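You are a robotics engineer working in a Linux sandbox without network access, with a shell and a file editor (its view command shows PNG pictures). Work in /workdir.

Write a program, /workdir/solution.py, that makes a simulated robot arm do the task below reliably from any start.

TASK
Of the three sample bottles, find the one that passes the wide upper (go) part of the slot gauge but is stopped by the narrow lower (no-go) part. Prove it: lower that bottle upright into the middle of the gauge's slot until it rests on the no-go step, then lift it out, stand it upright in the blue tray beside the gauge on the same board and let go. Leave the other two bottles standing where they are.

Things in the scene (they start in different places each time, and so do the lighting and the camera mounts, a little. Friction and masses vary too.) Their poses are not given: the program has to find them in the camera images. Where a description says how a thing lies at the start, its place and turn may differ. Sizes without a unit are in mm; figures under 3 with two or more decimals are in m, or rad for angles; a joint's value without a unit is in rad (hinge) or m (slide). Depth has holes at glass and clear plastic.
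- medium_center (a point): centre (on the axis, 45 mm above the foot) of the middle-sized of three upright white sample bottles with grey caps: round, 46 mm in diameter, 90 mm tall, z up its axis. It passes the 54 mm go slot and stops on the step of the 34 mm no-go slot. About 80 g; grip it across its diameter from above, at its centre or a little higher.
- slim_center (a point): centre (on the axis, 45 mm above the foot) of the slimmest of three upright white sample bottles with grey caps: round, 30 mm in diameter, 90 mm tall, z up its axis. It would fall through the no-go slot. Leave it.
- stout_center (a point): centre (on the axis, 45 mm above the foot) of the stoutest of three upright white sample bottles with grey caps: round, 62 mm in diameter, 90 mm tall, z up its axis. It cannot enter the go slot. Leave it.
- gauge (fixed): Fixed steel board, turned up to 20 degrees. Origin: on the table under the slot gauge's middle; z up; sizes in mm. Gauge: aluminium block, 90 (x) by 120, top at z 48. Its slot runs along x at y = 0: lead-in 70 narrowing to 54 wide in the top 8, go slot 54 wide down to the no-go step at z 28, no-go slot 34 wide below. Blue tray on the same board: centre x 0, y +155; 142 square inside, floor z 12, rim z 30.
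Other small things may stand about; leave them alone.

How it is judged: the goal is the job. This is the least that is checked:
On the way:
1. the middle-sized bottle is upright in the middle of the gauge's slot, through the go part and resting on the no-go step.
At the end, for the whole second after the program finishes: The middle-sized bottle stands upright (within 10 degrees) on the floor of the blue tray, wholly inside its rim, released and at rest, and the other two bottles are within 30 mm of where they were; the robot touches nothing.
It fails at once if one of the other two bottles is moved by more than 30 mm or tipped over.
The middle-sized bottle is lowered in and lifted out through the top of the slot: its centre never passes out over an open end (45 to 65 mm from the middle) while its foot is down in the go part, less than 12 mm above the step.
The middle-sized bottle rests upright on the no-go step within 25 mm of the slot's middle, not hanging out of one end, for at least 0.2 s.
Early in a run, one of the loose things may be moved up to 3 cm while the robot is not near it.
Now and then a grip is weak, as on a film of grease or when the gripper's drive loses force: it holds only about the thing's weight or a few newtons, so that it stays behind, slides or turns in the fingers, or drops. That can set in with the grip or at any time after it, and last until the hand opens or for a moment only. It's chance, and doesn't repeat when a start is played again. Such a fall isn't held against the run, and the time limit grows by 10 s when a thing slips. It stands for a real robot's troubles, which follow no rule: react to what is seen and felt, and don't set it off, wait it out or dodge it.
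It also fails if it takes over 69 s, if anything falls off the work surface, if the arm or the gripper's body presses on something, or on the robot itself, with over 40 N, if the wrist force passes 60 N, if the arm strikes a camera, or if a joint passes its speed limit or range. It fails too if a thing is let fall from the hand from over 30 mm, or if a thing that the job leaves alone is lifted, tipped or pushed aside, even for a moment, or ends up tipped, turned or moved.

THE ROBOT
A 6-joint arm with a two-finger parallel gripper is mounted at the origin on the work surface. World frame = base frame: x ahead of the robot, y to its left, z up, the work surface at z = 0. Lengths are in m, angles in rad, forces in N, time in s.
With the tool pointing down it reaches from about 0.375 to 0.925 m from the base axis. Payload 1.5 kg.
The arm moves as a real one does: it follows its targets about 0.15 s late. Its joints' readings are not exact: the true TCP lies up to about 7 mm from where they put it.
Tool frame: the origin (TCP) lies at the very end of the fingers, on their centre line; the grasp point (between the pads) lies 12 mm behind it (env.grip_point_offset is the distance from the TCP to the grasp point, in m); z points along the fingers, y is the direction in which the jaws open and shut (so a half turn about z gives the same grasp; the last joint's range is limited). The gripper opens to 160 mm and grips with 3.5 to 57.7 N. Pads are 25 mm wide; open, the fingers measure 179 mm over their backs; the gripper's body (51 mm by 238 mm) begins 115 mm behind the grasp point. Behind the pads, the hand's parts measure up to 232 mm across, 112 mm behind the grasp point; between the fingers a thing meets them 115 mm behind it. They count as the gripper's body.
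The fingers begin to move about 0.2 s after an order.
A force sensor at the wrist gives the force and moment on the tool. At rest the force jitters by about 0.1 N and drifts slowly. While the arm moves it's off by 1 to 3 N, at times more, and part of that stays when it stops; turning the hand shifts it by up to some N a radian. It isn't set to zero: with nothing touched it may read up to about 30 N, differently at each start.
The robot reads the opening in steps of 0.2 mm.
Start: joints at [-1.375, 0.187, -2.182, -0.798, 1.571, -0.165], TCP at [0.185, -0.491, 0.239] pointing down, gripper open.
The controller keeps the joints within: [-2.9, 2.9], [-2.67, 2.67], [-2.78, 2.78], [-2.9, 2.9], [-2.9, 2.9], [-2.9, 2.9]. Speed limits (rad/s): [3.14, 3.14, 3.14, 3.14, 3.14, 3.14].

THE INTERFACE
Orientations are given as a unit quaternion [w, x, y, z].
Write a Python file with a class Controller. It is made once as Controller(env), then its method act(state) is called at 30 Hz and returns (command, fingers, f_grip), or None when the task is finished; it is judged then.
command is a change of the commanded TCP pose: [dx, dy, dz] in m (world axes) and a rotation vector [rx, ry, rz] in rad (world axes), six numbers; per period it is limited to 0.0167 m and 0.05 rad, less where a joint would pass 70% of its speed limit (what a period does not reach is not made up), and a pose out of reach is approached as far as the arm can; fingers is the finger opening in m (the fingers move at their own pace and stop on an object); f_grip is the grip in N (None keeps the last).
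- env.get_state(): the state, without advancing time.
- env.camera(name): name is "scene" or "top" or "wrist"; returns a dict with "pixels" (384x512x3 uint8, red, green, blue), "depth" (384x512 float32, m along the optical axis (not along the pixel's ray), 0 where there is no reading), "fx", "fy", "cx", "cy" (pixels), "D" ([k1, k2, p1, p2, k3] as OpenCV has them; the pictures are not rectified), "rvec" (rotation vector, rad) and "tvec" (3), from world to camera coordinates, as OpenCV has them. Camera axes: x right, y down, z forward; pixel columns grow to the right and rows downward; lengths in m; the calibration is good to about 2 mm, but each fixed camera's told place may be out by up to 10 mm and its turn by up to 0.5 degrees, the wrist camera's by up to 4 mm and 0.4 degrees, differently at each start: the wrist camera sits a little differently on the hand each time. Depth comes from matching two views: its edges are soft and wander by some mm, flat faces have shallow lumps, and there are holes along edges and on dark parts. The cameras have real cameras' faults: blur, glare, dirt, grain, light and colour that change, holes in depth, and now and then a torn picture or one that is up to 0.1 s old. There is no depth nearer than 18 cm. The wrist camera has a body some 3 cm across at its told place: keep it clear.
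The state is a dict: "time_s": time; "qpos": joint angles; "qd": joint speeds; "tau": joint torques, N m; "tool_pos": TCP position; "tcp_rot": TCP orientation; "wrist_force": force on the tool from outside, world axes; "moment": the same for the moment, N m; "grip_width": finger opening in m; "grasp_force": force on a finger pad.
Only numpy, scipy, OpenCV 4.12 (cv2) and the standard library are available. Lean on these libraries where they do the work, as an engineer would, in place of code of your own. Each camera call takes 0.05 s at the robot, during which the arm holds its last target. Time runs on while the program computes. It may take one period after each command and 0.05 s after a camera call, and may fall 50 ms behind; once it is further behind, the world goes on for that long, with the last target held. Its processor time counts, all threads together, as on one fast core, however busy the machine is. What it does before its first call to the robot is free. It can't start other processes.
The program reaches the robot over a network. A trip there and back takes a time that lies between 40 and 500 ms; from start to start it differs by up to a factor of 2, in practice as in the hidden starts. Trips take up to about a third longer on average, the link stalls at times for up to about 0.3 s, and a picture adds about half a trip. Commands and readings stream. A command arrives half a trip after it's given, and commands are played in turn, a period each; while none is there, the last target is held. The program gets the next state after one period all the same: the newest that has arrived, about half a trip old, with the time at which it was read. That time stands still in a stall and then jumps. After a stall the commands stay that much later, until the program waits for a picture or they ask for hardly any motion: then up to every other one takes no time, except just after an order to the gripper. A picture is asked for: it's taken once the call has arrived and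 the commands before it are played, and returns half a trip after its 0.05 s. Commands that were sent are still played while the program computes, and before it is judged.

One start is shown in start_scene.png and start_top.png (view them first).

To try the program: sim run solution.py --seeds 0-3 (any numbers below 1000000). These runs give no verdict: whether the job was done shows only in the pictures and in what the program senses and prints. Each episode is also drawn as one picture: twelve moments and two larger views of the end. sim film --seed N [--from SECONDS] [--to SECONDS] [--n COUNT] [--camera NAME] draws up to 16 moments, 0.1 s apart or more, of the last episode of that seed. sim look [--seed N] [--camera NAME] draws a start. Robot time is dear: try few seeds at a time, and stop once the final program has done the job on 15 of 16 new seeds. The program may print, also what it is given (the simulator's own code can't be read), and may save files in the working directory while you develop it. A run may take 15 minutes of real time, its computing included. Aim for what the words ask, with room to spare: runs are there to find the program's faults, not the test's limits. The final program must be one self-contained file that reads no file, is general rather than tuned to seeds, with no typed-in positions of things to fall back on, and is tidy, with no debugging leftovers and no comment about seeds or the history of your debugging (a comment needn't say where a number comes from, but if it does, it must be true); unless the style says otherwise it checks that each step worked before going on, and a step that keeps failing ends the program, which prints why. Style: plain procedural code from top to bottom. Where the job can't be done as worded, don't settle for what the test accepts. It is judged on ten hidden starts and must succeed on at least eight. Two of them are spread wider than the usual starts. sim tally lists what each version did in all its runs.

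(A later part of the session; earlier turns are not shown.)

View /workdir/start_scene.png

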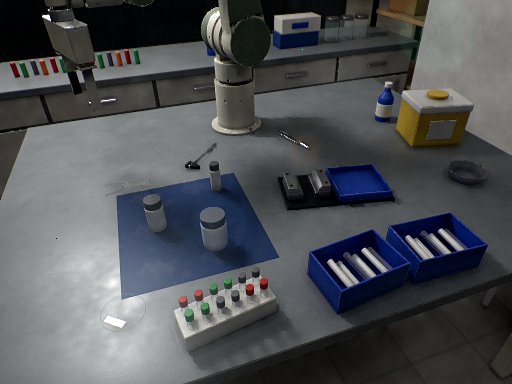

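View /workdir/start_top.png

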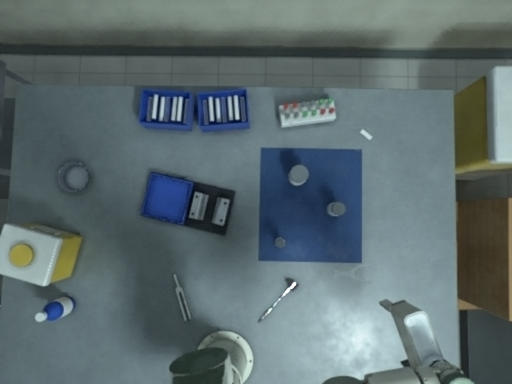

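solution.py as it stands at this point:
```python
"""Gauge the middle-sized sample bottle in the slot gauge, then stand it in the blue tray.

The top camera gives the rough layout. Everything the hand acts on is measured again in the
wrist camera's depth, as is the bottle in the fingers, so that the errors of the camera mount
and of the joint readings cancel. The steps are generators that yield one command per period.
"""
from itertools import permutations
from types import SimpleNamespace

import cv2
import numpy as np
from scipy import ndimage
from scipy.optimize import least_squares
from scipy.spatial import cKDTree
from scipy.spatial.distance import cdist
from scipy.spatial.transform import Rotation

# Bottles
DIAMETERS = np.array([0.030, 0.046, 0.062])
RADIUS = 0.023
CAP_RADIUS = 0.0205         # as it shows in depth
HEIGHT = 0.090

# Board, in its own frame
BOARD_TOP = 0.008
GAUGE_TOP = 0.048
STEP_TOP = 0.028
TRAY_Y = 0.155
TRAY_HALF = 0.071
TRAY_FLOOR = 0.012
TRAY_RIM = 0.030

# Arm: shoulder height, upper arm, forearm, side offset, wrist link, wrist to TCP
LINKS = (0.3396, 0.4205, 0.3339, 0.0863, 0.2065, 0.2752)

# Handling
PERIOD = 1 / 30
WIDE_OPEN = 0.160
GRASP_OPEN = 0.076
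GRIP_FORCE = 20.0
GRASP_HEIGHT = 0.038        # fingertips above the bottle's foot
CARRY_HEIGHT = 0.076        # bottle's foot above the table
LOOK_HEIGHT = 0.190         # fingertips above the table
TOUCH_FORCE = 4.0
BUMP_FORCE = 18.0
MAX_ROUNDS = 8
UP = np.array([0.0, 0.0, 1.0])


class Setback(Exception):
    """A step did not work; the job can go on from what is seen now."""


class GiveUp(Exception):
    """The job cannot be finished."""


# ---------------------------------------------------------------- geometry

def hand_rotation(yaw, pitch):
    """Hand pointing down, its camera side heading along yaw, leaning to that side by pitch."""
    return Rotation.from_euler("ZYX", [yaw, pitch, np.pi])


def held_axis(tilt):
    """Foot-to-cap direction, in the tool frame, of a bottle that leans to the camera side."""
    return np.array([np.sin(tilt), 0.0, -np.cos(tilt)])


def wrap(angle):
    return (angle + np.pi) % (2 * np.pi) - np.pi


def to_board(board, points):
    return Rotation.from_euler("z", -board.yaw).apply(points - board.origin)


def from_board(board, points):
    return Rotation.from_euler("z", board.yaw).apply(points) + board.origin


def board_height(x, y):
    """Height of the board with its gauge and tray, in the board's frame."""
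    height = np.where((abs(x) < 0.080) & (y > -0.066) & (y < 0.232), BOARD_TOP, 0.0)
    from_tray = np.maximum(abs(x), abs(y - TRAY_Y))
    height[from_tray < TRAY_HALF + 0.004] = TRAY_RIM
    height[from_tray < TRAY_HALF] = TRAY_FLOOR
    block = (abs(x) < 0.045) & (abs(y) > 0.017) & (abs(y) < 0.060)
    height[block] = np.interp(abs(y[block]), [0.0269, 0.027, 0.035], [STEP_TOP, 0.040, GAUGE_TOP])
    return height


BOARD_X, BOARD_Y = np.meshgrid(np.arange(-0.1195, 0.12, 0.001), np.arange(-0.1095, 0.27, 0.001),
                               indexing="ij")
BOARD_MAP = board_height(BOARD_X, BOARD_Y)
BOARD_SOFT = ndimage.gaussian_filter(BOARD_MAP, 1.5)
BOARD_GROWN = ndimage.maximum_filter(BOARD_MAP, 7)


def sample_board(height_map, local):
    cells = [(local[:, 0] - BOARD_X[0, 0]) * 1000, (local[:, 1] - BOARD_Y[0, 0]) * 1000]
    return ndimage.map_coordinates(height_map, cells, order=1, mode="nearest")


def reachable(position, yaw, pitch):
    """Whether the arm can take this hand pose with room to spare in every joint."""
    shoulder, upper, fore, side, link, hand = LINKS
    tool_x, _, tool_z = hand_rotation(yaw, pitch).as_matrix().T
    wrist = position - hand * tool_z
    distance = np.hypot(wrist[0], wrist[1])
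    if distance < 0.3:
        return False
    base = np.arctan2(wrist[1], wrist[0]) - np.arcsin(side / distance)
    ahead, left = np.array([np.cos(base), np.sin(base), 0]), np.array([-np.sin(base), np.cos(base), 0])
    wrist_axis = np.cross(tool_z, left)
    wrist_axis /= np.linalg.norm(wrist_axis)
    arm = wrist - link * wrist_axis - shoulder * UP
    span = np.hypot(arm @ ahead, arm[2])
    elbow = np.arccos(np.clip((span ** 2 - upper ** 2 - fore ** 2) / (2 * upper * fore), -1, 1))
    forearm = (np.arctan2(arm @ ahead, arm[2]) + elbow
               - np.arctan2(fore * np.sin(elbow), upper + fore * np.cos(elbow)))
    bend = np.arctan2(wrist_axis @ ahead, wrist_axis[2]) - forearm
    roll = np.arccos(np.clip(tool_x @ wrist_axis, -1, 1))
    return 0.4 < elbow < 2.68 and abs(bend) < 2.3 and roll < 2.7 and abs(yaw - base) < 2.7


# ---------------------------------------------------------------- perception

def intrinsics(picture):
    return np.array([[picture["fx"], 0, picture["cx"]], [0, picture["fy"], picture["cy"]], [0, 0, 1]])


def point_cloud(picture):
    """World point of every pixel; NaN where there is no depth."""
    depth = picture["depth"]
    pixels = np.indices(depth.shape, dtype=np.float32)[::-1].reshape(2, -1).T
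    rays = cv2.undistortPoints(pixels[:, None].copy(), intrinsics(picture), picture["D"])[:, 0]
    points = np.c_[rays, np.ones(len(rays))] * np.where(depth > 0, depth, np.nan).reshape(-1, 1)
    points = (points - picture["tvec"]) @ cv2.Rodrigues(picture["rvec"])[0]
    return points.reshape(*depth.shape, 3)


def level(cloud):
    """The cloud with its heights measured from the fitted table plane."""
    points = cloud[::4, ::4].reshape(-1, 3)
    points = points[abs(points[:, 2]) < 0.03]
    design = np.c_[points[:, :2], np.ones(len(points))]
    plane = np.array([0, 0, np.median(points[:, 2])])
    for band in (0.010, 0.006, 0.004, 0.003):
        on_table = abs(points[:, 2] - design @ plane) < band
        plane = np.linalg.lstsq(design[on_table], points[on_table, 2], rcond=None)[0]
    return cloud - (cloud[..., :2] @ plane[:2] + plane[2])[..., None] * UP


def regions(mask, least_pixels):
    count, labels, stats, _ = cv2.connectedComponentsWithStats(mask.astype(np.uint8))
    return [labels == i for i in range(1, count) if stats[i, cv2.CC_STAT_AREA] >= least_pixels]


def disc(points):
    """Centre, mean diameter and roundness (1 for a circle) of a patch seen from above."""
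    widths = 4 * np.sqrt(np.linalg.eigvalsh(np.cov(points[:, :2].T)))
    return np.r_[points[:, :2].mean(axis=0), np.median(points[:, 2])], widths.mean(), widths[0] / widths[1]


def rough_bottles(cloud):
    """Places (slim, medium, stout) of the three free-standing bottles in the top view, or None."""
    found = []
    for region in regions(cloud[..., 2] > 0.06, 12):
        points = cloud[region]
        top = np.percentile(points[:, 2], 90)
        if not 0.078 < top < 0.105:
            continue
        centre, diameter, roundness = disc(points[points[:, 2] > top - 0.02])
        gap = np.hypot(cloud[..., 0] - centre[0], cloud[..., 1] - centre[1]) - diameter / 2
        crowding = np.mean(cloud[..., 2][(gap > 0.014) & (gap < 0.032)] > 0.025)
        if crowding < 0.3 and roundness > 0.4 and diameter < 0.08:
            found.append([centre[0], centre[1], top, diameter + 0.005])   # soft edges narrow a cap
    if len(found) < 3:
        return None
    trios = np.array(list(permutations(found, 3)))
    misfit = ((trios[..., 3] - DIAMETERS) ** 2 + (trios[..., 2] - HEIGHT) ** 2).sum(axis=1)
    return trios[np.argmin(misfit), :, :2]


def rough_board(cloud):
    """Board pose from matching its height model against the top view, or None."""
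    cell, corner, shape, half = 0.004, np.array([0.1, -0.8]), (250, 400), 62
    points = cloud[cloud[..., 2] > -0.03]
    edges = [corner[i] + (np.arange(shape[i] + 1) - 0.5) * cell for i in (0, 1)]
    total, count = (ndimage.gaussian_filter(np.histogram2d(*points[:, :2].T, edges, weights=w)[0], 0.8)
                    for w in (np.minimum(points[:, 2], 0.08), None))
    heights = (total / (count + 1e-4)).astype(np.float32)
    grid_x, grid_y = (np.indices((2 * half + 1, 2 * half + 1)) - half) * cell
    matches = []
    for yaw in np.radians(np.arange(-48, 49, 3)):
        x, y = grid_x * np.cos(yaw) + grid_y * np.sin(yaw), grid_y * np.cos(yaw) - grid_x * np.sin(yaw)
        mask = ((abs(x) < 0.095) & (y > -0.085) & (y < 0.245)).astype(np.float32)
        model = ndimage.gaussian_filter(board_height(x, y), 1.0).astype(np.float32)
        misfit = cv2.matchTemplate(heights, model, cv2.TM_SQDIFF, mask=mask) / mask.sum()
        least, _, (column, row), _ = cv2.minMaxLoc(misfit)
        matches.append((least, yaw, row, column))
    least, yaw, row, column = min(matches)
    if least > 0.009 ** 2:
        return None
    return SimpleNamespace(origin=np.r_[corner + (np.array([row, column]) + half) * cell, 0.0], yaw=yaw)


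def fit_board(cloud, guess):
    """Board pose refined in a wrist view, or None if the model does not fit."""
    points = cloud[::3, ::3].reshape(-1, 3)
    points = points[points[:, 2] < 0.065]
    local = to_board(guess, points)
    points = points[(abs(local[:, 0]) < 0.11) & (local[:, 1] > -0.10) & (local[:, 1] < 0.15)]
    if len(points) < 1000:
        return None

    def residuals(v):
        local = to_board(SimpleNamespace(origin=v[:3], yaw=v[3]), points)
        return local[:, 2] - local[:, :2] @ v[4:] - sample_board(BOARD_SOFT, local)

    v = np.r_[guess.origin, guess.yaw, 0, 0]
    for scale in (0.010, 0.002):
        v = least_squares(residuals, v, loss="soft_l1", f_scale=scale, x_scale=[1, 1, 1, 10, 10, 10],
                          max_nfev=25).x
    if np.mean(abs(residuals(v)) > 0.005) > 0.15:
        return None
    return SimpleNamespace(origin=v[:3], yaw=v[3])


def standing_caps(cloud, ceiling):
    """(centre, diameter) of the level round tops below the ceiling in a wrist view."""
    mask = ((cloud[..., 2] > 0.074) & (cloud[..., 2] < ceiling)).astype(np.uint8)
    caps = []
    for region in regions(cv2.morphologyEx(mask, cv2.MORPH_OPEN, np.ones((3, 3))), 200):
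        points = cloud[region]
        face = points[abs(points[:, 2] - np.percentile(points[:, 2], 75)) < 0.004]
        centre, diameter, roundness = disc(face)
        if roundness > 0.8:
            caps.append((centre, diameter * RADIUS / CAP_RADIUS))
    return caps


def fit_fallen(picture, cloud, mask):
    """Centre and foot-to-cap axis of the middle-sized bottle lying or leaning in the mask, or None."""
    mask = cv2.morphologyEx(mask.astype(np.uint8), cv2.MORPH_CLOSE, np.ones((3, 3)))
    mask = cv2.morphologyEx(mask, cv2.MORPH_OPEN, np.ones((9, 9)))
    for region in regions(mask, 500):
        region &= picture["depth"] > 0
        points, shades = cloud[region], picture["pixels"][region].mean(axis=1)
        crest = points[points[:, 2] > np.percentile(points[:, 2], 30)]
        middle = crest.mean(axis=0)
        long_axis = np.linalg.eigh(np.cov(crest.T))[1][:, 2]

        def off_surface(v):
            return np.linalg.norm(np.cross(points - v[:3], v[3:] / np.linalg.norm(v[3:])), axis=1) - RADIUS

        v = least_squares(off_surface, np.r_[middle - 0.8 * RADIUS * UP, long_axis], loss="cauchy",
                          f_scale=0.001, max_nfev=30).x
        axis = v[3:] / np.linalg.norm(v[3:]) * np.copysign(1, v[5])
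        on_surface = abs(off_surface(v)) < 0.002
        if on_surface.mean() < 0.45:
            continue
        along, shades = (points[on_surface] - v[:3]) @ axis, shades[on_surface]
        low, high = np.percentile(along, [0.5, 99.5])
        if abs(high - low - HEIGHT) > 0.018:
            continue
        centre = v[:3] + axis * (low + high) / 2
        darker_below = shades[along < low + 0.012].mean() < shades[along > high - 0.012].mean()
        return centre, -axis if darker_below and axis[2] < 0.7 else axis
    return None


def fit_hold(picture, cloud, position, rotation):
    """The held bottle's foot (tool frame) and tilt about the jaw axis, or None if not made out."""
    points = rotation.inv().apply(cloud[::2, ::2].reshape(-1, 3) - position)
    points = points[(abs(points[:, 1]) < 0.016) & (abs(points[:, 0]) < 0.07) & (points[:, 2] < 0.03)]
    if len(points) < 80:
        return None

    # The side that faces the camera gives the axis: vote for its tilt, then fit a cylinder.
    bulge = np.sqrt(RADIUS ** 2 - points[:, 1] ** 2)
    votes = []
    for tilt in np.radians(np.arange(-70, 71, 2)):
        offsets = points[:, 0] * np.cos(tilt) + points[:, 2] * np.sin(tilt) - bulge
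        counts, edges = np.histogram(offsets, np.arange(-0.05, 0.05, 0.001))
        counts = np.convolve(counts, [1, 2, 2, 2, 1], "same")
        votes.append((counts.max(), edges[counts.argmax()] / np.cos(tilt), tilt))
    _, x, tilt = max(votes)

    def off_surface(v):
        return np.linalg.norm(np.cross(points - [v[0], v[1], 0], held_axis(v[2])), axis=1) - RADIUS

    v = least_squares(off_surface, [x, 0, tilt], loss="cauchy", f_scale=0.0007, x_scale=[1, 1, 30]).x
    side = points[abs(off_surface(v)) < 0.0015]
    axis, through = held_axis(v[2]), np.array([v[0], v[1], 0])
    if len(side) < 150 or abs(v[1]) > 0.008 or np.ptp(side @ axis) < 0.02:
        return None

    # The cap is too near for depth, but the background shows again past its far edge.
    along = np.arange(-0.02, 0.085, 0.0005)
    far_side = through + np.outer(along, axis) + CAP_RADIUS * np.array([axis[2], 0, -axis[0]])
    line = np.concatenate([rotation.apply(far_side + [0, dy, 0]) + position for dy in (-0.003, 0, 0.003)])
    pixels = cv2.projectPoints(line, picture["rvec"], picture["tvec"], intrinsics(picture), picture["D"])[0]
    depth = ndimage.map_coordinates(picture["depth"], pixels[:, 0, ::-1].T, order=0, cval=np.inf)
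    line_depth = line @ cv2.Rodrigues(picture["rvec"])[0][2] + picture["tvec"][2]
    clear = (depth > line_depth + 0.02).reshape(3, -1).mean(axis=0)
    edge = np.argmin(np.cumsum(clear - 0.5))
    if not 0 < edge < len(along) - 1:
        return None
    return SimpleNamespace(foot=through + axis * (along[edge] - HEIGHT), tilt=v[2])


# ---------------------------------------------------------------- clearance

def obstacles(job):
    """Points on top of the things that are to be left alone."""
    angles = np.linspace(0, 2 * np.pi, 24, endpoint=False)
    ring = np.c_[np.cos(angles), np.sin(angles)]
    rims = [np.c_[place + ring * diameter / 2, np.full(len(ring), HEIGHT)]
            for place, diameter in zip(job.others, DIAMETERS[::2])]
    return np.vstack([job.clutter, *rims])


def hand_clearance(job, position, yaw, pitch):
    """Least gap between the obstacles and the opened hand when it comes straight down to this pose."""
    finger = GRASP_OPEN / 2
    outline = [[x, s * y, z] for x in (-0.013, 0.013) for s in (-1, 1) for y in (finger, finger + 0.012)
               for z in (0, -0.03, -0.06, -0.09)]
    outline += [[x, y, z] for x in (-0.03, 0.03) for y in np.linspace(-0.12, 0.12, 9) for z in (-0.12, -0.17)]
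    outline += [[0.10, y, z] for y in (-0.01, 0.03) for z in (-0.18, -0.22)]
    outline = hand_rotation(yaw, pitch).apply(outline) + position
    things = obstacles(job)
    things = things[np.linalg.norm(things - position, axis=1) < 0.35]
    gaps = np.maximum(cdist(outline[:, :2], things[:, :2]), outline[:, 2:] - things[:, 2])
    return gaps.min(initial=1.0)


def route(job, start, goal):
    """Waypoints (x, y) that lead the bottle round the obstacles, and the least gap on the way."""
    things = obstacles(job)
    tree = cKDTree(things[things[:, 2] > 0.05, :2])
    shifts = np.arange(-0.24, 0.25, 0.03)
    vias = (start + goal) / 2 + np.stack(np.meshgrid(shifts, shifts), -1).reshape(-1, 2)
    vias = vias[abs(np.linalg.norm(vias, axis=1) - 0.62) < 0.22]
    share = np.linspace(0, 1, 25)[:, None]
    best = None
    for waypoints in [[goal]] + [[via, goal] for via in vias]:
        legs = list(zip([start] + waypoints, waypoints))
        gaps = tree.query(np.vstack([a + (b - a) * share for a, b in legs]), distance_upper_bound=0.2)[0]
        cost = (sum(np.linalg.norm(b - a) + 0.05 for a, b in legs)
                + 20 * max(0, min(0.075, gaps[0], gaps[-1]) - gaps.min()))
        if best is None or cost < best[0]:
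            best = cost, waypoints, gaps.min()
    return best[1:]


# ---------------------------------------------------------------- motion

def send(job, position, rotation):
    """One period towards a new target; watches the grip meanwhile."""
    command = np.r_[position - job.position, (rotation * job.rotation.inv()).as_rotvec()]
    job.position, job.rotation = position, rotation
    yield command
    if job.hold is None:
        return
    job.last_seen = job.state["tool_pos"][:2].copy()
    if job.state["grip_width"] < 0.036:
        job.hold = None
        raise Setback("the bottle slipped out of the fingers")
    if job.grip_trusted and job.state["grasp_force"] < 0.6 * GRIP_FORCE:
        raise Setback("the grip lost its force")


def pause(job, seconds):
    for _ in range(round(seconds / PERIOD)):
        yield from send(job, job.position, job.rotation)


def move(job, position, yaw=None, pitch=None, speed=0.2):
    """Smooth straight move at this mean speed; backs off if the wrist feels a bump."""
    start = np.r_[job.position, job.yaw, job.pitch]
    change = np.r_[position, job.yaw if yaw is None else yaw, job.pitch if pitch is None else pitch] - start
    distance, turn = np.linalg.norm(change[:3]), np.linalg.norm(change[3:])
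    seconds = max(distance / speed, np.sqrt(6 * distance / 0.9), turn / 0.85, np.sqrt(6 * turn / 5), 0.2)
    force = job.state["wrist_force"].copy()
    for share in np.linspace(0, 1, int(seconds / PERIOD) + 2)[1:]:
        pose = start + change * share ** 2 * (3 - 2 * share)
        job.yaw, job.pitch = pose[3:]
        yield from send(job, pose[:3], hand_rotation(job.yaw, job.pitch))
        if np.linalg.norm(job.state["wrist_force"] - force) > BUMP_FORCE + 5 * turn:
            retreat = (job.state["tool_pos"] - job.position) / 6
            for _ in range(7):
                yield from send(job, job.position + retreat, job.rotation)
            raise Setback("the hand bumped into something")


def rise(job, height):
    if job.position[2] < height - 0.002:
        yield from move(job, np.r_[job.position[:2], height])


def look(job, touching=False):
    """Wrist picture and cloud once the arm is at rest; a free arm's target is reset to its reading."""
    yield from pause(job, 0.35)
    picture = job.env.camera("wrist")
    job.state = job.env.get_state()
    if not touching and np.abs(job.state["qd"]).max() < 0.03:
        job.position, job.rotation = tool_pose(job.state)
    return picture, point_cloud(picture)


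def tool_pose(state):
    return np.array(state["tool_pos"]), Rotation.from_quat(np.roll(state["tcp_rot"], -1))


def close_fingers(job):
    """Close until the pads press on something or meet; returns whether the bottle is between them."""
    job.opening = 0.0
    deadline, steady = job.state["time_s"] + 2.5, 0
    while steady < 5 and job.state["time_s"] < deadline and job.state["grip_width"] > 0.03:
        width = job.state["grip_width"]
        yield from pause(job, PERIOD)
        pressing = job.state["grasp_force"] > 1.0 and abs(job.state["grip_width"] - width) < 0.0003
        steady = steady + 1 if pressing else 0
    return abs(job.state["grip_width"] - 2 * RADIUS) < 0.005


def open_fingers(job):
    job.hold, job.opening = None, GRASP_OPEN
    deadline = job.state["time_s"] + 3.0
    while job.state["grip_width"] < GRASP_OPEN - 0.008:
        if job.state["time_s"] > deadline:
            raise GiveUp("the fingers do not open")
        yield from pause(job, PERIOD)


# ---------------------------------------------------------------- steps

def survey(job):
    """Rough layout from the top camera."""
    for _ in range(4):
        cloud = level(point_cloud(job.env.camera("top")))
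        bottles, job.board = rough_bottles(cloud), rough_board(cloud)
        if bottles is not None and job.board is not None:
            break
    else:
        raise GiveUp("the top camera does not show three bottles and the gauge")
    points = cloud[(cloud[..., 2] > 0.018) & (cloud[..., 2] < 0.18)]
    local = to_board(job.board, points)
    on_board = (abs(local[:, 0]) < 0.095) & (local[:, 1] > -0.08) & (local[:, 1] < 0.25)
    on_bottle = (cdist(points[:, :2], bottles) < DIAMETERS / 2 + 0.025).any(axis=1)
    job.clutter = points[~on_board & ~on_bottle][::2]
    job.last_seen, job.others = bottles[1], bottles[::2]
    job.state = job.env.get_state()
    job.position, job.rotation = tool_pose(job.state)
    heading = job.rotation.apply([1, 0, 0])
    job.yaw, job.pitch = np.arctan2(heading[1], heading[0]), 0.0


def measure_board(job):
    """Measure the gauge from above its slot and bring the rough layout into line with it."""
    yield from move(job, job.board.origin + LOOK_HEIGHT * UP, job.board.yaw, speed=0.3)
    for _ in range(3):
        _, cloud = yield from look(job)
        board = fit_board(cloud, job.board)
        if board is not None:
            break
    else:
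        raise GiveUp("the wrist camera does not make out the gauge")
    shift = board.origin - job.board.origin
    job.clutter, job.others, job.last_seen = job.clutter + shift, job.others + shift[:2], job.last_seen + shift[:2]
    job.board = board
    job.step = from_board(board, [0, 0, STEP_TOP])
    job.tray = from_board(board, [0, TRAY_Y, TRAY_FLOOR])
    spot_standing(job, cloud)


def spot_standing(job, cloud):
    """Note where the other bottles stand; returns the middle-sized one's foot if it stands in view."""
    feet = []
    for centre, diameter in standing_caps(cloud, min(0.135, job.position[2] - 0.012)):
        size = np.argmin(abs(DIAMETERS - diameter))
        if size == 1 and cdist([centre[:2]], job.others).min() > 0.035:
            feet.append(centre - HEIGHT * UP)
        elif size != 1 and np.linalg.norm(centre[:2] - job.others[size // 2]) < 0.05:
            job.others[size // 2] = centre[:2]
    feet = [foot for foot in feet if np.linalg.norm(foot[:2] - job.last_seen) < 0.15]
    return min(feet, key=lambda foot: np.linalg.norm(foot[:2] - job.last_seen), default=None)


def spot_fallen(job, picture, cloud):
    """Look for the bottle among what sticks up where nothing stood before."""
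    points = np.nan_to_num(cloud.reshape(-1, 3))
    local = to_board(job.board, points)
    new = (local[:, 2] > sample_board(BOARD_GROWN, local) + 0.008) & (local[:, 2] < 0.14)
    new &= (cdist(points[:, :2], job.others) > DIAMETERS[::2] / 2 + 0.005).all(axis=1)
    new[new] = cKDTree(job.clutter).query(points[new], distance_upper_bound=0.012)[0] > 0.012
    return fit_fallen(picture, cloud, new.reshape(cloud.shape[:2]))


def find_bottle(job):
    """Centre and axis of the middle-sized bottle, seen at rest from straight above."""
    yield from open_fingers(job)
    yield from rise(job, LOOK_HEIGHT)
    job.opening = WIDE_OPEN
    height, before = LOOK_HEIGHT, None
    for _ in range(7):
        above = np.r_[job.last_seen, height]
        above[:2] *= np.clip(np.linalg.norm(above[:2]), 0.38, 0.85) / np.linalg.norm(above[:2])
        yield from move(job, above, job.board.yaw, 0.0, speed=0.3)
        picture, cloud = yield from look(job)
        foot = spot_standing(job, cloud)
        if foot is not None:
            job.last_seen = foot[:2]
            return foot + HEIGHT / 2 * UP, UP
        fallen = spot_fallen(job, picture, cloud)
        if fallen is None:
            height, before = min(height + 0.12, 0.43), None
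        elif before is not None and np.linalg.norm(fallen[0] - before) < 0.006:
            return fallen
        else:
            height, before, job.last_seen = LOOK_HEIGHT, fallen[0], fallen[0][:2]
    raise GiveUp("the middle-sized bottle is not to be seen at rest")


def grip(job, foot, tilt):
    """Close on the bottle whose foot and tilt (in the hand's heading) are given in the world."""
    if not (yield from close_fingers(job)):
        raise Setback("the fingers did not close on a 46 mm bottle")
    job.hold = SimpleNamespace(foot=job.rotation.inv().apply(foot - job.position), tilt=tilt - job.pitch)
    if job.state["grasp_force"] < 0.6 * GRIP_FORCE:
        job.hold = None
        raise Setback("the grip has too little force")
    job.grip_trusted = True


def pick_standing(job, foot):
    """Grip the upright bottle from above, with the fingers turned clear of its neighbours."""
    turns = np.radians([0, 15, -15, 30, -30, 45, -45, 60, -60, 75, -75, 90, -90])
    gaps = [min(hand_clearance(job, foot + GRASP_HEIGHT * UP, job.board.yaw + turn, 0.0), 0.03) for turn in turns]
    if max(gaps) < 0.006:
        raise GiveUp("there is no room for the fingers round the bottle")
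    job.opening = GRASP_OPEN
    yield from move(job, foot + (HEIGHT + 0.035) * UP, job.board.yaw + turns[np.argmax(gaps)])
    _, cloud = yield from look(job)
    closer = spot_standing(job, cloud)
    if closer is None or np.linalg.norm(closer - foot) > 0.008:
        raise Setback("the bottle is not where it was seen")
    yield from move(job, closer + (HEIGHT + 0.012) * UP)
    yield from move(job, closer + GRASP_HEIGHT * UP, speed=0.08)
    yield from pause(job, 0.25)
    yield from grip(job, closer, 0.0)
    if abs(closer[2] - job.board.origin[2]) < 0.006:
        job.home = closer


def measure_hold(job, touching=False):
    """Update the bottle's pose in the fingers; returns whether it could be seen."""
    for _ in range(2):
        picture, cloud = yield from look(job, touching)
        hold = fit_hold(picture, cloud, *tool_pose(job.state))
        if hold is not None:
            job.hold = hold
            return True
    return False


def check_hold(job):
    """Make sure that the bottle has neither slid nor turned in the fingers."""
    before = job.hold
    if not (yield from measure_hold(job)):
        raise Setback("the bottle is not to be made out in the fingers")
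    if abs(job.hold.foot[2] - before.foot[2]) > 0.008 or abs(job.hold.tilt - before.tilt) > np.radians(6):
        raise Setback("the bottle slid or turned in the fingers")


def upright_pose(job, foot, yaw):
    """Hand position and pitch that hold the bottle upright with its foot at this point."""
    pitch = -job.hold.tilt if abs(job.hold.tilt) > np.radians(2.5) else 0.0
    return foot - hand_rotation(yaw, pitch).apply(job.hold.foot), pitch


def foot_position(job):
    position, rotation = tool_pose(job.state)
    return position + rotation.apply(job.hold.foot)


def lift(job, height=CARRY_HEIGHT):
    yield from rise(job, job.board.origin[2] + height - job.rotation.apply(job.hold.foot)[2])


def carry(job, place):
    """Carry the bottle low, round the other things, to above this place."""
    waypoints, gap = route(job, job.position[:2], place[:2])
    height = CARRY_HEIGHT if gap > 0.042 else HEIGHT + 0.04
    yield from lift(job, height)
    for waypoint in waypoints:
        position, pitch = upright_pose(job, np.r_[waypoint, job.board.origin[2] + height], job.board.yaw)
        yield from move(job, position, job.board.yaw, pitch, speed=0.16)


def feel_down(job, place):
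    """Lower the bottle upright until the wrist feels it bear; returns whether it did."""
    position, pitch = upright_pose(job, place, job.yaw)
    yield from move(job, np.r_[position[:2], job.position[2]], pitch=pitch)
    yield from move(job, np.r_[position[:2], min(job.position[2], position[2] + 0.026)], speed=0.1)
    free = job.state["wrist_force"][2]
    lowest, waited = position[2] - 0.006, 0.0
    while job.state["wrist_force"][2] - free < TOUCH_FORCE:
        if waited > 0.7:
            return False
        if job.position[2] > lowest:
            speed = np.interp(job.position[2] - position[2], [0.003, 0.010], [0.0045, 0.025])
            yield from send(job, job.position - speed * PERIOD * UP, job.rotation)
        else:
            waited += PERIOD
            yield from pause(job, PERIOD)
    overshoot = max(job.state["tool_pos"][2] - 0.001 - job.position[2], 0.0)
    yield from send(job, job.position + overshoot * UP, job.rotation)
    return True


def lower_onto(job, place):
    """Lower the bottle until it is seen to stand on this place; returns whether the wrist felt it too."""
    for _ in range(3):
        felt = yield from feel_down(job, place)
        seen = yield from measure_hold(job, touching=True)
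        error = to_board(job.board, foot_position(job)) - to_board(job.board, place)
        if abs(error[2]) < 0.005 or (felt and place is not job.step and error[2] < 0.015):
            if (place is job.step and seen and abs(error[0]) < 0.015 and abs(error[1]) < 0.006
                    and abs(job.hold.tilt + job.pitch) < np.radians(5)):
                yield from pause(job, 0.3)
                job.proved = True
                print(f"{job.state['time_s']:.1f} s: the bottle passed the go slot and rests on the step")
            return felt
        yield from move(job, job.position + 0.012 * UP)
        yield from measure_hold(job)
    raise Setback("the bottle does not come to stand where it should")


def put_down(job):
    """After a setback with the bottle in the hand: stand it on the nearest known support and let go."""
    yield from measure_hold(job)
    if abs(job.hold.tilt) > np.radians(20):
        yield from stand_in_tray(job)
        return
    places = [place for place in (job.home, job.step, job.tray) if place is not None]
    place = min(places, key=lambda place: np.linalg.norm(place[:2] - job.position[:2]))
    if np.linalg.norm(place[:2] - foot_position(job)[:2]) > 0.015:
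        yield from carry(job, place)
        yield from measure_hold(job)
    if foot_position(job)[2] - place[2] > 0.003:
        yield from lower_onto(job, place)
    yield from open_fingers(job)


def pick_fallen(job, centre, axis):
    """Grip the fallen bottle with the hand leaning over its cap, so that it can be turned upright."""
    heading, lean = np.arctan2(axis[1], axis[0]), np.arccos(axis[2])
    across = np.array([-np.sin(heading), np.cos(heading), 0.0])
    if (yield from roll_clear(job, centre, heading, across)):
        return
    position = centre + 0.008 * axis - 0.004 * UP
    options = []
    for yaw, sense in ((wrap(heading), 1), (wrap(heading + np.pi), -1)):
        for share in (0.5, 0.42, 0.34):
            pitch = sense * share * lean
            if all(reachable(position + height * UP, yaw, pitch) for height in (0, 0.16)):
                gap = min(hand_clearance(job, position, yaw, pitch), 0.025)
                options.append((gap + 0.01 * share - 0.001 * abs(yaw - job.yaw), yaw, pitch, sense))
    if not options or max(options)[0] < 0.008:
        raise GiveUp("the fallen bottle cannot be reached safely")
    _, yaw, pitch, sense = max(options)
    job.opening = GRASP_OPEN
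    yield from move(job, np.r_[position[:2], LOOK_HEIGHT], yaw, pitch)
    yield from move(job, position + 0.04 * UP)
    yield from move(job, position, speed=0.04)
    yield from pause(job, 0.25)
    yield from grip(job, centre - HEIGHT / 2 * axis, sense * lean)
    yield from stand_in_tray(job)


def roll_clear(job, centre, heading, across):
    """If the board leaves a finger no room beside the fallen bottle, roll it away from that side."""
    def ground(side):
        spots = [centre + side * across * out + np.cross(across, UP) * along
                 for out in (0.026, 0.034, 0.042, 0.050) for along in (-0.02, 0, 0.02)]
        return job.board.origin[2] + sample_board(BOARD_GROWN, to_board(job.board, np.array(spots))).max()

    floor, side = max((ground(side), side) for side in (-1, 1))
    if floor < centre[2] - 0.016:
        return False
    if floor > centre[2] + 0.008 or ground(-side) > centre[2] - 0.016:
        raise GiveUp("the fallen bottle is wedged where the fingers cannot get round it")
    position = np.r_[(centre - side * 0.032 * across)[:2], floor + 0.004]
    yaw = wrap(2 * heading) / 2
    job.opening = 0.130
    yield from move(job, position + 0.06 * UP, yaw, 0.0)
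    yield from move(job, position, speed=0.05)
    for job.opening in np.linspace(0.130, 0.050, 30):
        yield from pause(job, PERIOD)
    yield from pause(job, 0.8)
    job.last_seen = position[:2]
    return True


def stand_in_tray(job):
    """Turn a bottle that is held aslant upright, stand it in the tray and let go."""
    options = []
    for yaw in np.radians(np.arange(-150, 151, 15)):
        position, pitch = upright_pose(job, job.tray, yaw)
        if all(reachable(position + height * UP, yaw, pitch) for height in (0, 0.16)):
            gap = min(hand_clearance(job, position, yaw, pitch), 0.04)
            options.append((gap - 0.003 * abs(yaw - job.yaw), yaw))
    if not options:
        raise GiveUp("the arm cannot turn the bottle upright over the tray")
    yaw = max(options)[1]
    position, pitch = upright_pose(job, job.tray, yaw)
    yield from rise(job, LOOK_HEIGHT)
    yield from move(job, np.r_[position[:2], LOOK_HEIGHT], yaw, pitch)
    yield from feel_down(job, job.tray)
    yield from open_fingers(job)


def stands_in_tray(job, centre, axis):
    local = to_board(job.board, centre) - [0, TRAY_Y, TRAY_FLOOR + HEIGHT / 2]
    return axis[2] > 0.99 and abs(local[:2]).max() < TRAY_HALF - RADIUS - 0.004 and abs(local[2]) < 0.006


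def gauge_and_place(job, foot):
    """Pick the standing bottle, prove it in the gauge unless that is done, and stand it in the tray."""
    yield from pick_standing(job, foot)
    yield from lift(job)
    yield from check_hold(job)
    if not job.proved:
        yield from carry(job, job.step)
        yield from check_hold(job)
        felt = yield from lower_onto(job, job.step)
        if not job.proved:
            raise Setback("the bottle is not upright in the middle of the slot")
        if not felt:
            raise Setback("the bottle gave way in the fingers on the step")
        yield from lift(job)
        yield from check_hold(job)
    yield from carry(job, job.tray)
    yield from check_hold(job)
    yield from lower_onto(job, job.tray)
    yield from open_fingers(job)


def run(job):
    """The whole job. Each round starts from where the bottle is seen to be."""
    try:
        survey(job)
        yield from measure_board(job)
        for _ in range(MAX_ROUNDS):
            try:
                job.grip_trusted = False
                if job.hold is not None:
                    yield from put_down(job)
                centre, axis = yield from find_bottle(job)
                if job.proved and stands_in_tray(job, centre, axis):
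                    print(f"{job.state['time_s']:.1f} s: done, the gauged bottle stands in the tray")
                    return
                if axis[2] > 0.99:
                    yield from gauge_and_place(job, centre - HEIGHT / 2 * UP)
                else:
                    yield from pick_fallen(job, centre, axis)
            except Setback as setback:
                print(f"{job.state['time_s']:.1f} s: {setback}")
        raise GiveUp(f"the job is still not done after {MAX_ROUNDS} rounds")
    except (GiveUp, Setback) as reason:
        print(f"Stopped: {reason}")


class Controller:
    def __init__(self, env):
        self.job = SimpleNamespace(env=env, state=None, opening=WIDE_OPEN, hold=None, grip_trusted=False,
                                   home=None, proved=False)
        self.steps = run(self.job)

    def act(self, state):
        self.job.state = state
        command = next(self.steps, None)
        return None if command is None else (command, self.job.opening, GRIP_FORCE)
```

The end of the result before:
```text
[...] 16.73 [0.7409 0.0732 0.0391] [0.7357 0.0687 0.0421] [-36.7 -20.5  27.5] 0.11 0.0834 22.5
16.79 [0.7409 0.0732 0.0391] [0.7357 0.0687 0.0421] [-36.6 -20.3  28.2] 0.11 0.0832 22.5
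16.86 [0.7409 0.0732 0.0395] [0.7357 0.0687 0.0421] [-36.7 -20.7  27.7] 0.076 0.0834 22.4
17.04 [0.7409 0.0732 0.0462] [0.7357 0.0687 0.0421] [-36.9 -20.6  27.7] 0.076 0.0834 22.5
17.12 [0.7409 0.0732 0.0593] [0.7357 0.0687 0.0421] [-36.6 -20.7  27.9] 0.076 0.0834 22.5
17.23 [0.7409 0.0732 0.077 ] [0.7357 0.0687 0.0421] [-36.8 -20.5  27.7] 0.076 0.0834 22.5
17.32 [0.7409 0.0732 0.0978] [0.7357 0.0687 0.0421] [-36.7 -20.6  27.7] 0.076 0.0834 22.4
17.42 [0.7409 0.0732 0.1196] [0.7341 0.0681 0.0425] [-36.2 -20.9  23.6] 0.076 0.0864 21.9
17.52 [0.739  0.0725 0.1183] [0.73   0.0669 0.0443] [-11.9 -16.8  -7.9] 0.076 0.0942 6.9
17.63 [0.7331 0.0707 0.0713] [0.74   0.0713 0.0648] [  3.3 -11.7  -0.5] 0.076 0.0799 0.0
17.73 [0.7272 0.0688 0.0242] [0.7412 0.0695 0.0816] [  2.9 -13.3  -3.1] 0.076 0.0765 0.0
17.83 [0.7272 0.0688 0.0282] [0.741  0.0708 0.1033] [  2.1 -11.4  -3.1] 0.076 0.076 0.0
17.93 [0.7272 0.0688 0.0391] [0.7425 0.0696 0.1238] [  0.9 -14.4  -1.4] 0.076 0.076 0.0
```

```bash
cd /workdir; python3 - <<'E'
s=open("solution.py").read()
def rep(a,b):
    global s
    assert s.count(a)==1,a
    s=s.replace(a,b)
def between(a,b,new):
    global s
    s=s[:s.index(a)]+new+s[s.index(b):]
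rep('''    force = job.state["wrist_force"].copy()
''','''    limit = wrist_load(job) + BUMP_FORCE + 5 * turn
''')
rep('''        if np.linalg.norm(job.state["wrist_force"] - force) > BUMP_FORCE + 5 * turn:
            retreat = (job.state["tool_pos"] - job.position) / 6
            for _ in range(7):
                yield from send(job, job.position + retreat, job.rotation)
''','''        if wrist_load(job) > limit:
            retreat = job.state["tool_pos"] - job.position
            periods = int(np.linalg.norm(retreat) / 0.010) + 1
            for _ in range(periods):
                yield from send(job, job.position + retreat / periods, job.rotation)
''')
rep('''def pause(job''','''def wrist_load(job):
    return np.linalg.norm(job.state["wrist_force"] - job.free_force)


def pause(job''')
rep('''        job.position, job.rotation = tool_pose(job.state)
    return picture''','''        job.position, job.rotation = tool_pose(job.state)
        job.free_force = np.array(job.state["wrist_force"])
    return picture''')
rep('''    heading = job.rotation.apply([1, 0, 0])''','''    job.free_force = np.array(job.state["wrist_force"])
    heading = job.rotation.apply([1, 0, 0])''')
rep('''job.state["tool_pos"][2] - 0.001 - job.position[2]''','''job.state["tool_pos"][2] - 0.0007 - job.position[2]''')
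rep("def hand_clearance(job, position, yaw, pitch):","def hand_clearance(job, position, yaw, pitch, opening=GRASP_OPEN):")
rep("finger = GRASP_OPEN / 2","finger = opening / 2")
rep("GRASP_OPEN = 0.076\n","GRASP_OPEN = 0.076\nNARROW_OPEN = 0.064\n")
between("def pick_fallen","def stand_in_tray",'''def ground_height(job, points):
    return job.board.origin[2] + sample_board(BOARD_GROWN, to_board(job.board, points))


def fallen_grips(job, centre, axis):
    """Scored hand poses that lean over the fallen bottle's cap and leave the fingers room."""
    heading, lean = np.arctan2(axis[1], axis[0]), np.arccos(axis[2])
    tips = [[x, side * (NARROW_OPEN / 2 + y), z] for x in (-0.0125, 0, 0.0125) for side in (-1, 1)
            for y in (0, 0.005, 0.010) for z in (0, -0.015, -0.03)]
    grips = []
    for sense, share, along in product((1, -1), (0.5, 0.42, 0.34), (0.004, 0.016, -0.010, -0.024)):
        yaw, pitch = wrap(heading + (sense < 0) * np.pi), sense * share * lean
        position = centre + along * axis - 0.005 * UP
        fingers = hand_rotation(yaw, pitch).apply(tips) + position
        higher = max(0.0, (ground_height(job, fingers) + 0.003 - fingers[:, 2]).max())
        position = position + higher * UP
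        if higher > 0.007 or not all(reachable(position + z * UP, yaw, pitch) for z in (0, 0.16)):
            continue
        gap = min(hand_clearance(job, position, yaw, pitch, NARROW_OPEN), 0.025)
        if gap > 0.007:
            score = gap - 2 * higher + 0.01 * share - 0.2 * abs(along) - 0.001 * abs(yaw - job.yaw)
            grips.append((score, position, yaw, pitch, sense * lean))
    return grips


def pick_fallen(job, centre, axis):
    """Grip the fallen bottle aslant and stand it up in the tray, or first make room to do so."""
    grips = fallen_grips(job, centre, axis)
    if not grips:
        yield from roll_clear(job, centre, axis)
        return
    _, position, yaw, pitch, tilt = max(grips, key=lambda option: option[0])
    job.opening = NARROW_OPEN
    yield from move(job, np.r_[position[:2], 0.16], yaw, pitch)
    yield from move(job, position + 0.045 * UP)
    yield from move(job, position, speed=0.035)
    yield from pause(job, 0.25)
    yield from grip(job, centre - HEIGHT / 2 * axis, tilt)
    yield from stand_in_tray(job)


def roll_clear(job, centre, axis):
    """Roll the fallen bottle away from the tray's wall with one finger of the closing hand."""
    yaw = wrap(2 * np.arctan2(axis[1], axis[0])) / 2
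    across = np.array([-np.sin(yaw), np.cos(yaw), 0.0])
    beside = np.array([[x, y, 0] for x in (-0.015, 0, 0.015) for y in np.arange(0.024, 0.05, 0.004)])
    floors = [ground_height(job, centre + Rotation.from_euler("z", turn).apply(beside)).max()
              for turn in (yaw, yaw + np.pi)]
    away = across * np.sign(floors[1] - floors[0])
    position = np.r_[(centre + 0.028 * away)[:2], max(floors) + 0.004]
    if (abs(floors[0] - floors[1]) < 0.005 or position[2] > centre[2] + 0.008
            or not reachable(position, yaw, 0.0) or hand_clearance(job, position, yaw, 0.0, 0.124) < 0.007):
        raise GiveUp("the fallen bottle lies where the fingers cannot get round it")
    job.opening = 0.124
    yield from move(job, position + 0.05 * UP, yaw, 0.0)
    yield from move(job, position, speed=0.05)
    for opening in np.linspace(0.124, 0.048, 40):
        job.opening = opening
        yield from pause(job, PERIOD)
    yield from pause(job, 0.7)
    job.last_seen = position[:2]


''')
rep("import permutations","import permutations, product")
open("solution.py","w").write(s)
E
sed -i 's/(from_board(job.board,\[.15,.0,0\]),-1.2,.55)/(from_board(job.board,[.02,.125,.012]),job.board.yaw+.15,-.55)/; s/job.opening=.11/job.opening=.08/' tip.txt
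for m in 0 1 2; do (cat solution.py wrap.txt tip.txt; echo "MODE=$m") > dev$m.py; sim run dev$m.py --seeds $((m+3)) | cut -c1-170; done
```

```text
seed 3: ran (60.13 s, 0.49 s of it while the program computed)
  peaks (forces smoothed over 0.04 s; joint_speed as a share of its limit): {'wrist_N': 21.34, 'joint_speed': 0.59}
  printed:
      3.3 measure_board -> None tcp [ 0.5401 -0.0508  0.1942] Fz -0.1 
      3.3 open_fingers -> None tcp [ 0.5401 -0.0508  0.1942] Fz -0.1 
      5.4 find_bottle -> [[0.6952, -0.2143, 0.0425], [0.0, 0.0, 1.0]] tcp [ 0.672  -0.2036  0.1892] Fz 0.2 
      9.4 grip -> None tcp [ 0.6961 -0.2142  0.0349] Fz 1.6 hold [ 0. -0. 38.] 0.0 foot@board [ 148.8 -180.2   -2.6]
    TIP 0
    15.2 s: TIPPED
      15.2 open_fingers -> None tcp [ 0.415  -0.0929  0.048 ] Fz 0.1 
      20.1 find_bottle -> [[0.4253, -0.0518, 0.0221], [0.2441, 0.9695, -0.0234]] tcp [ 0.4248 -0.0516  0.1899] Fz 0.1 
      25.1 grip -> None tcp [ 0.4265 -0.0478  0.0172] Fz 1.1 hold [-45.1  -0.   20. ] 60.3 foot@board [-124.4  -43.5   23.8]
      32.4 feel_down -> True tcp [0.5277 0.1162 0.059 ] Fz 4.8 hold [-45.1  -0.   20. ] 60.3 foot@board [  0.5 155.8  10.4]
      33.1 open_fingers -> None tcp [0.5277 0.1154 0.0578] Fz 0.4 
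      33.1 open_fingers -> None tcp [0.5277 0.1154 0.0578] Fz 0.4 
      36.8 find_bottle -> [[0.5295, 0.1115, 0.0559], [0.0, 0.0, 1.0]] tcp [0.527  0.1165 0.1894] Fz 0.4 
      40.7 grip -> None tcp [0.5305 0.1114 0.0485] Fz 1.2 hold [ 0. -0. 38.] 0.0 foot@board [  4.5 155.3  11. ]
      42.2 measure_hold -> True tcp [0.53   0.1116 0.1125] Fz -0.7 hold [-2.8 -1.2 38. ] -0.1 foot@board [  1.1 156.8  75. ]
      44.0 measure_hold -> True tcp [ 0.5392 -0.0443  0.114 ] Fz -0.6 hold [-2.7 -1.4 39. ] 0.2 foot@board [ 0.5  0.9 75.5]
      47.6 feel_down -> True tcp [ 0.5393 -0.0459  0.0645] Fz 5.8 hold [-2.7 -1.4 39. ] 0.2 foot@board [ 0.5 -0.8 25.9]
      48.5 measure_hold -> True tcp [ 0.54   -0.046   0.0643] Fz 5.6 hold [-3.7 -1.3 37.5] 1.0 foot@board [ 0.3 -1.  27.3]
    48.7 s: the bottle passed the go slot and rests on the step
      50.1 measure_hold -> True tcp [ 0.5382 -0.0457  0.1123] Fz -0.7 hold [-4.3 -1.3 38. ] 1.2 foot@board [-2.2 -0.6 74.8]
      52.0 measure_hold -> True tcp [0.5311 0.1088 0.1142] Fz -0.7 hold [-4.1 -1.  36. ] 1.2 foot@board [  0.9 153.7  78.7]
      55.0 feel_down -> True tcp [0.5301 0.1109 0.0487] Fz 7.4 hold [-4.1 -1.  36. ] 1.2 foot@board [  0.  155.9  13.2]
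      55.8 measure_hold -> True tcp [0.531  0.1109 0.0486] Fz 9.0 hold [-5.5 -1.4 36.5] 2.4 foot@board [ -0.4 156.1  12.6]
      56.5 open_fingers -> None tcp [0.5305 0.111  0.048 ] Fz 0.7 
      56.5 open_fingers -> None tcp [0.5305 0.111  0.048 ] Fz 0.7 
      58.5 find_bottle -> [[0.5281, 0.1116, 0.0559], [0.0, 0.0, 1.0]] tcp [0.5312 0.1117 0.1897] Fz 0.4 
    58.5 s: done, the gauged bottle stands in the tray
    data/r4578.pkl
seed 3 drawn, picture: /workdir/pics/film_19_3.png
1 run
seed 4: ran (59.23 s, 0.52 s of it while the program computed)
  peaks (forces smoothed over 0.04 s; joint_speed as a share of its limit): {'wrist_N': 15.04, 'joint_speed': 0.64}
  printed:
      3.6 measure_board -> None tcp [0.5722 0.0453 0.1942] Fz -3.4 
      3.6 open_fingers -> None tcp [0.5722 0.0453 0.1942] Fz -3.4 
      6.1 find_bottle -> [[0.5966, -0.3231, 0.036], [0.0, 0.0, 1.0]] tcp [ 0.5748 -0.3155  0.1899] Fz -3.7 
      10.0 grip -> None tcp [ 0.5969 -0.3232  0.0292] Fz -2.2 hold [-0. -0. 38.] 0.0 foot@board [ 123.1 -340.5   -0.7]
    TIP 1
    17.0 s: TIPPED
      17.0 open_fingers -> None tcp [0.5975 0.1795 0.0528] Fz -3.4 
      21.2 find_bottle -> [[0.5652, 0.1541, 0.0357], [-0.8962, -0.379, 0.2307]] tcp [0.567  0.154  0.1913] Fz -3.4 
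      25.4 grip -> None tcp [0.5865 0.1632 0.0305] Fz -3.2 hold [16.1 -0.  13.5] -50.6 foot@board [ -5.9 136.9  33.5]
      31.9 feel_down -> True tcp [0.6161 0.1871 0.0283] Fz 1.2 hold [16.1 -0.  13.5] -50.6 foot@board [  0.2 154.9  15.4]
      32.7 open_fingers -> None tcp [0.6165 0.1876 0.0274] Fz -3.4 
      32.7 open_fingers -> None tcp [0.6165 0.1876 0.0274] Fz -3.4 
      37.1 find_bottle -> [[0.6189, 0.1912, 0.0483], [0.0, 0.0, 1.0]] tcp [0.6165 0.1864 0.1904] Fz -4.0 
      41.0 grip -> None tcp [0.6191 0.1912 0.0413] Fz -2.1 hold [-0. -0. 38.] 0.0 foot@board [  1.8 159.9  11.4]
      42.4 measure_hold -> True tcp [0.6185 0.1913 0.1044] Fz -4.6 hold [-2.3 -0.7 38.5] 0.2 foot@board [ -1.2 160.5  74. ]
      44.3 measure_hold -> True tcp [0.5757 0.0373 0.1072] Fz -4.7 hold [-2.1 -1.1 35. ] 0.4 foot@board [ 0.7  1.2 80.3]
      46.8 feel_down -> True tcp [0.5752 0.0357 0.0578] Fz 0.1 hold [-2.1 -1.1 35. ] 0.4 foot@board [ 0.6 -0.5 30.9]
      47.6 measure_hold -> True tcp [0.5758 0.0355 0.0577] Fz 2.3 hold [-3.1 -0.7 35. ] 1.1 foot@board [ 0.4 -1.1 30.8]
    47.9 s: the bottle passed the go slot and rests on the step
      49.3 measure_hold -> True tcp [0.5743 0.0357 0.1023] Fz -4.6 hold [-3.3 -0.7 35.5] 0.8 foot@board [-1.5 -1.2 75. ]
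      51.1 measure_hold -> True tcp [0.6193 0.1848 0.104 ] Fz -4.8 hold [-3.  -0.7 36. ] 0.6 foot@board [  0.8 154.5  76.1]
      54.0 feel_down -> True tcp [0.6192 0.1863 0.0413] Fz 1.2 hold [-3.  -0.7 36. ] 0.6 foot@board [  0.3 155.9  13.4]
      54.9 measure_hold -> True tcp [0.6201 0.1865 0.0412] Fz -0.6 hold [-2.6 -1.2 37. ] 0.6 foot@board [  1.6 156.9  12.3]
      55.5 open_fingers -> None tcp [0.6162 0.1858 0.039 ] Fz -2.9 
      55.5 open_fingers -> None tcp [0.6162 0.1858 0.039 ] Fz -2.9 
      57.7 find_bottle -> [[0.6194, 0.187, 0.0484], [0.0, 0.0, 1.0]] tcp [0.6202 0.187  0.1896] Fz -3.4 
    57.7 s: done, the gauged bottle stands in the tray
    data/r11370.pkl
seed 4 drawn, picture: /workdir/pics/film_20_4.png
1 run
seed 5: ran (22.1 s, 0.44 s of it while the program computed)
  peaks (forces smoothed over 0.04 s; joint_speed as a share of its limit): {'wrist_N': 3.94, 'joint_speed': 0.69}
  printed:
      4.0 measure_board -> None tcp [0.5882 0.1133 0.1942] Fz -2.4 
      4.0 open_fingers -> None tcp [0.5882 0.1133 0.1942] Fz -2.4 
      6.4 find_bottle -> [[0.3804, -0.1493, 0.0401], [0.0, 0.0, 1.0]] tcp [ 0.4046 -0.1578  0.1902] Fz -2.4 
      10.3 grip -> None tcp [ 0.3801 -0.1488  0.0336] Fz -0.1 hold [ 0. -0. 38.] 0.0 foot@board [-166.8 -286.3    1.5]
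    TIP 2
    16.5 s: TIPPED
      16.5 open_fingers -> None tcp [0.604  0.2317 0.0561] Fz -2.7 
      20.6 find_bottle -> [[0.5653, 0.2163, 0.038], [-0.9679, -0.0859, 0.2361]] tcp [0.5666 0.2161 0.1905] Fz -1.8 
    Stopped: the fallen bottle lies where the fingers cannot get round it
    data/r2253.pkl
seed 5 drawn, picture: /workdir/pics/film_21_5.png
1 run
```

```bash
cd /workdir; python3 - <<'E'
s=open("solution.py").read()
def rep(a,b):
    global s
    assert s.count(a)>=1,a
    s=s.replace(a,b)
rep("(0.004, 0.016, -0.010, -0.024)","(0.004, 0.014, 0.022, -0.010, -0.024)")
rep("np.arange(0.024, 0.05, 0.004)","np.arange(0.028, 0.041, 0.004)")
rep("0.124","0.114")
rep("""0.16], yaw, pitch)
""","""0.16], yaw, pitch)
    yield from look(job)
""")
rep("""LOOK_HEIGHT], yaw, pitch)
    yield from feel_down""","""LOOK_HEIGHT], yaw, pitch)
    yield from look(job)
    yield from feel_down""")
open("solution.py","w").write(s)
E
cat > t2.py <<'E'
import pickle
from solution import *
log,pics,j=pickle.load(open("data/r2253.pkl","rb")); job=SimpleNamespace(**j)
c=pics[-1]; cv2.imwrite("a.png",c["pixels"][...,::-1])
ce,ax=spot_fallen(job,c,point_cloud(c)); print(to_board(job.board,ce),ax,job.board)
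for g in fallen_grips(job,ce,ax): print(g)
for yaw in (np.arctan2(ax[1],ax[0]),np.arctan2(-ax[1],-ax[0])):
  print([reachable(ce,yaw,p) for p in (-.7,-.55,-.45,0,.45,.55,.7)])
try: next(roll_clear(job,ce,ax)); print("roll ok")
except Exception as e: print(repr(e))
E
python3 t2.py
```

View /workdir/a.png

```text
[-0.03577738  0.10159378  0.04395818] [-0.96791884 -0.0858582   0.2361387 ] namespace(origin=array([ 0.58615804,  0.11063523, -0.00593161]), yaw=np.float64(-0.1436319602134483))
[np.False_, np.False_, np.False_, np.False_, np.False_, np.False_, np.False_]
[np.False_, np.False_, np.True_, np.True_, np.True_, np.True_, np.True_]
GiveUp('the fallen bottle lies where the fingers cannot get round it')
```

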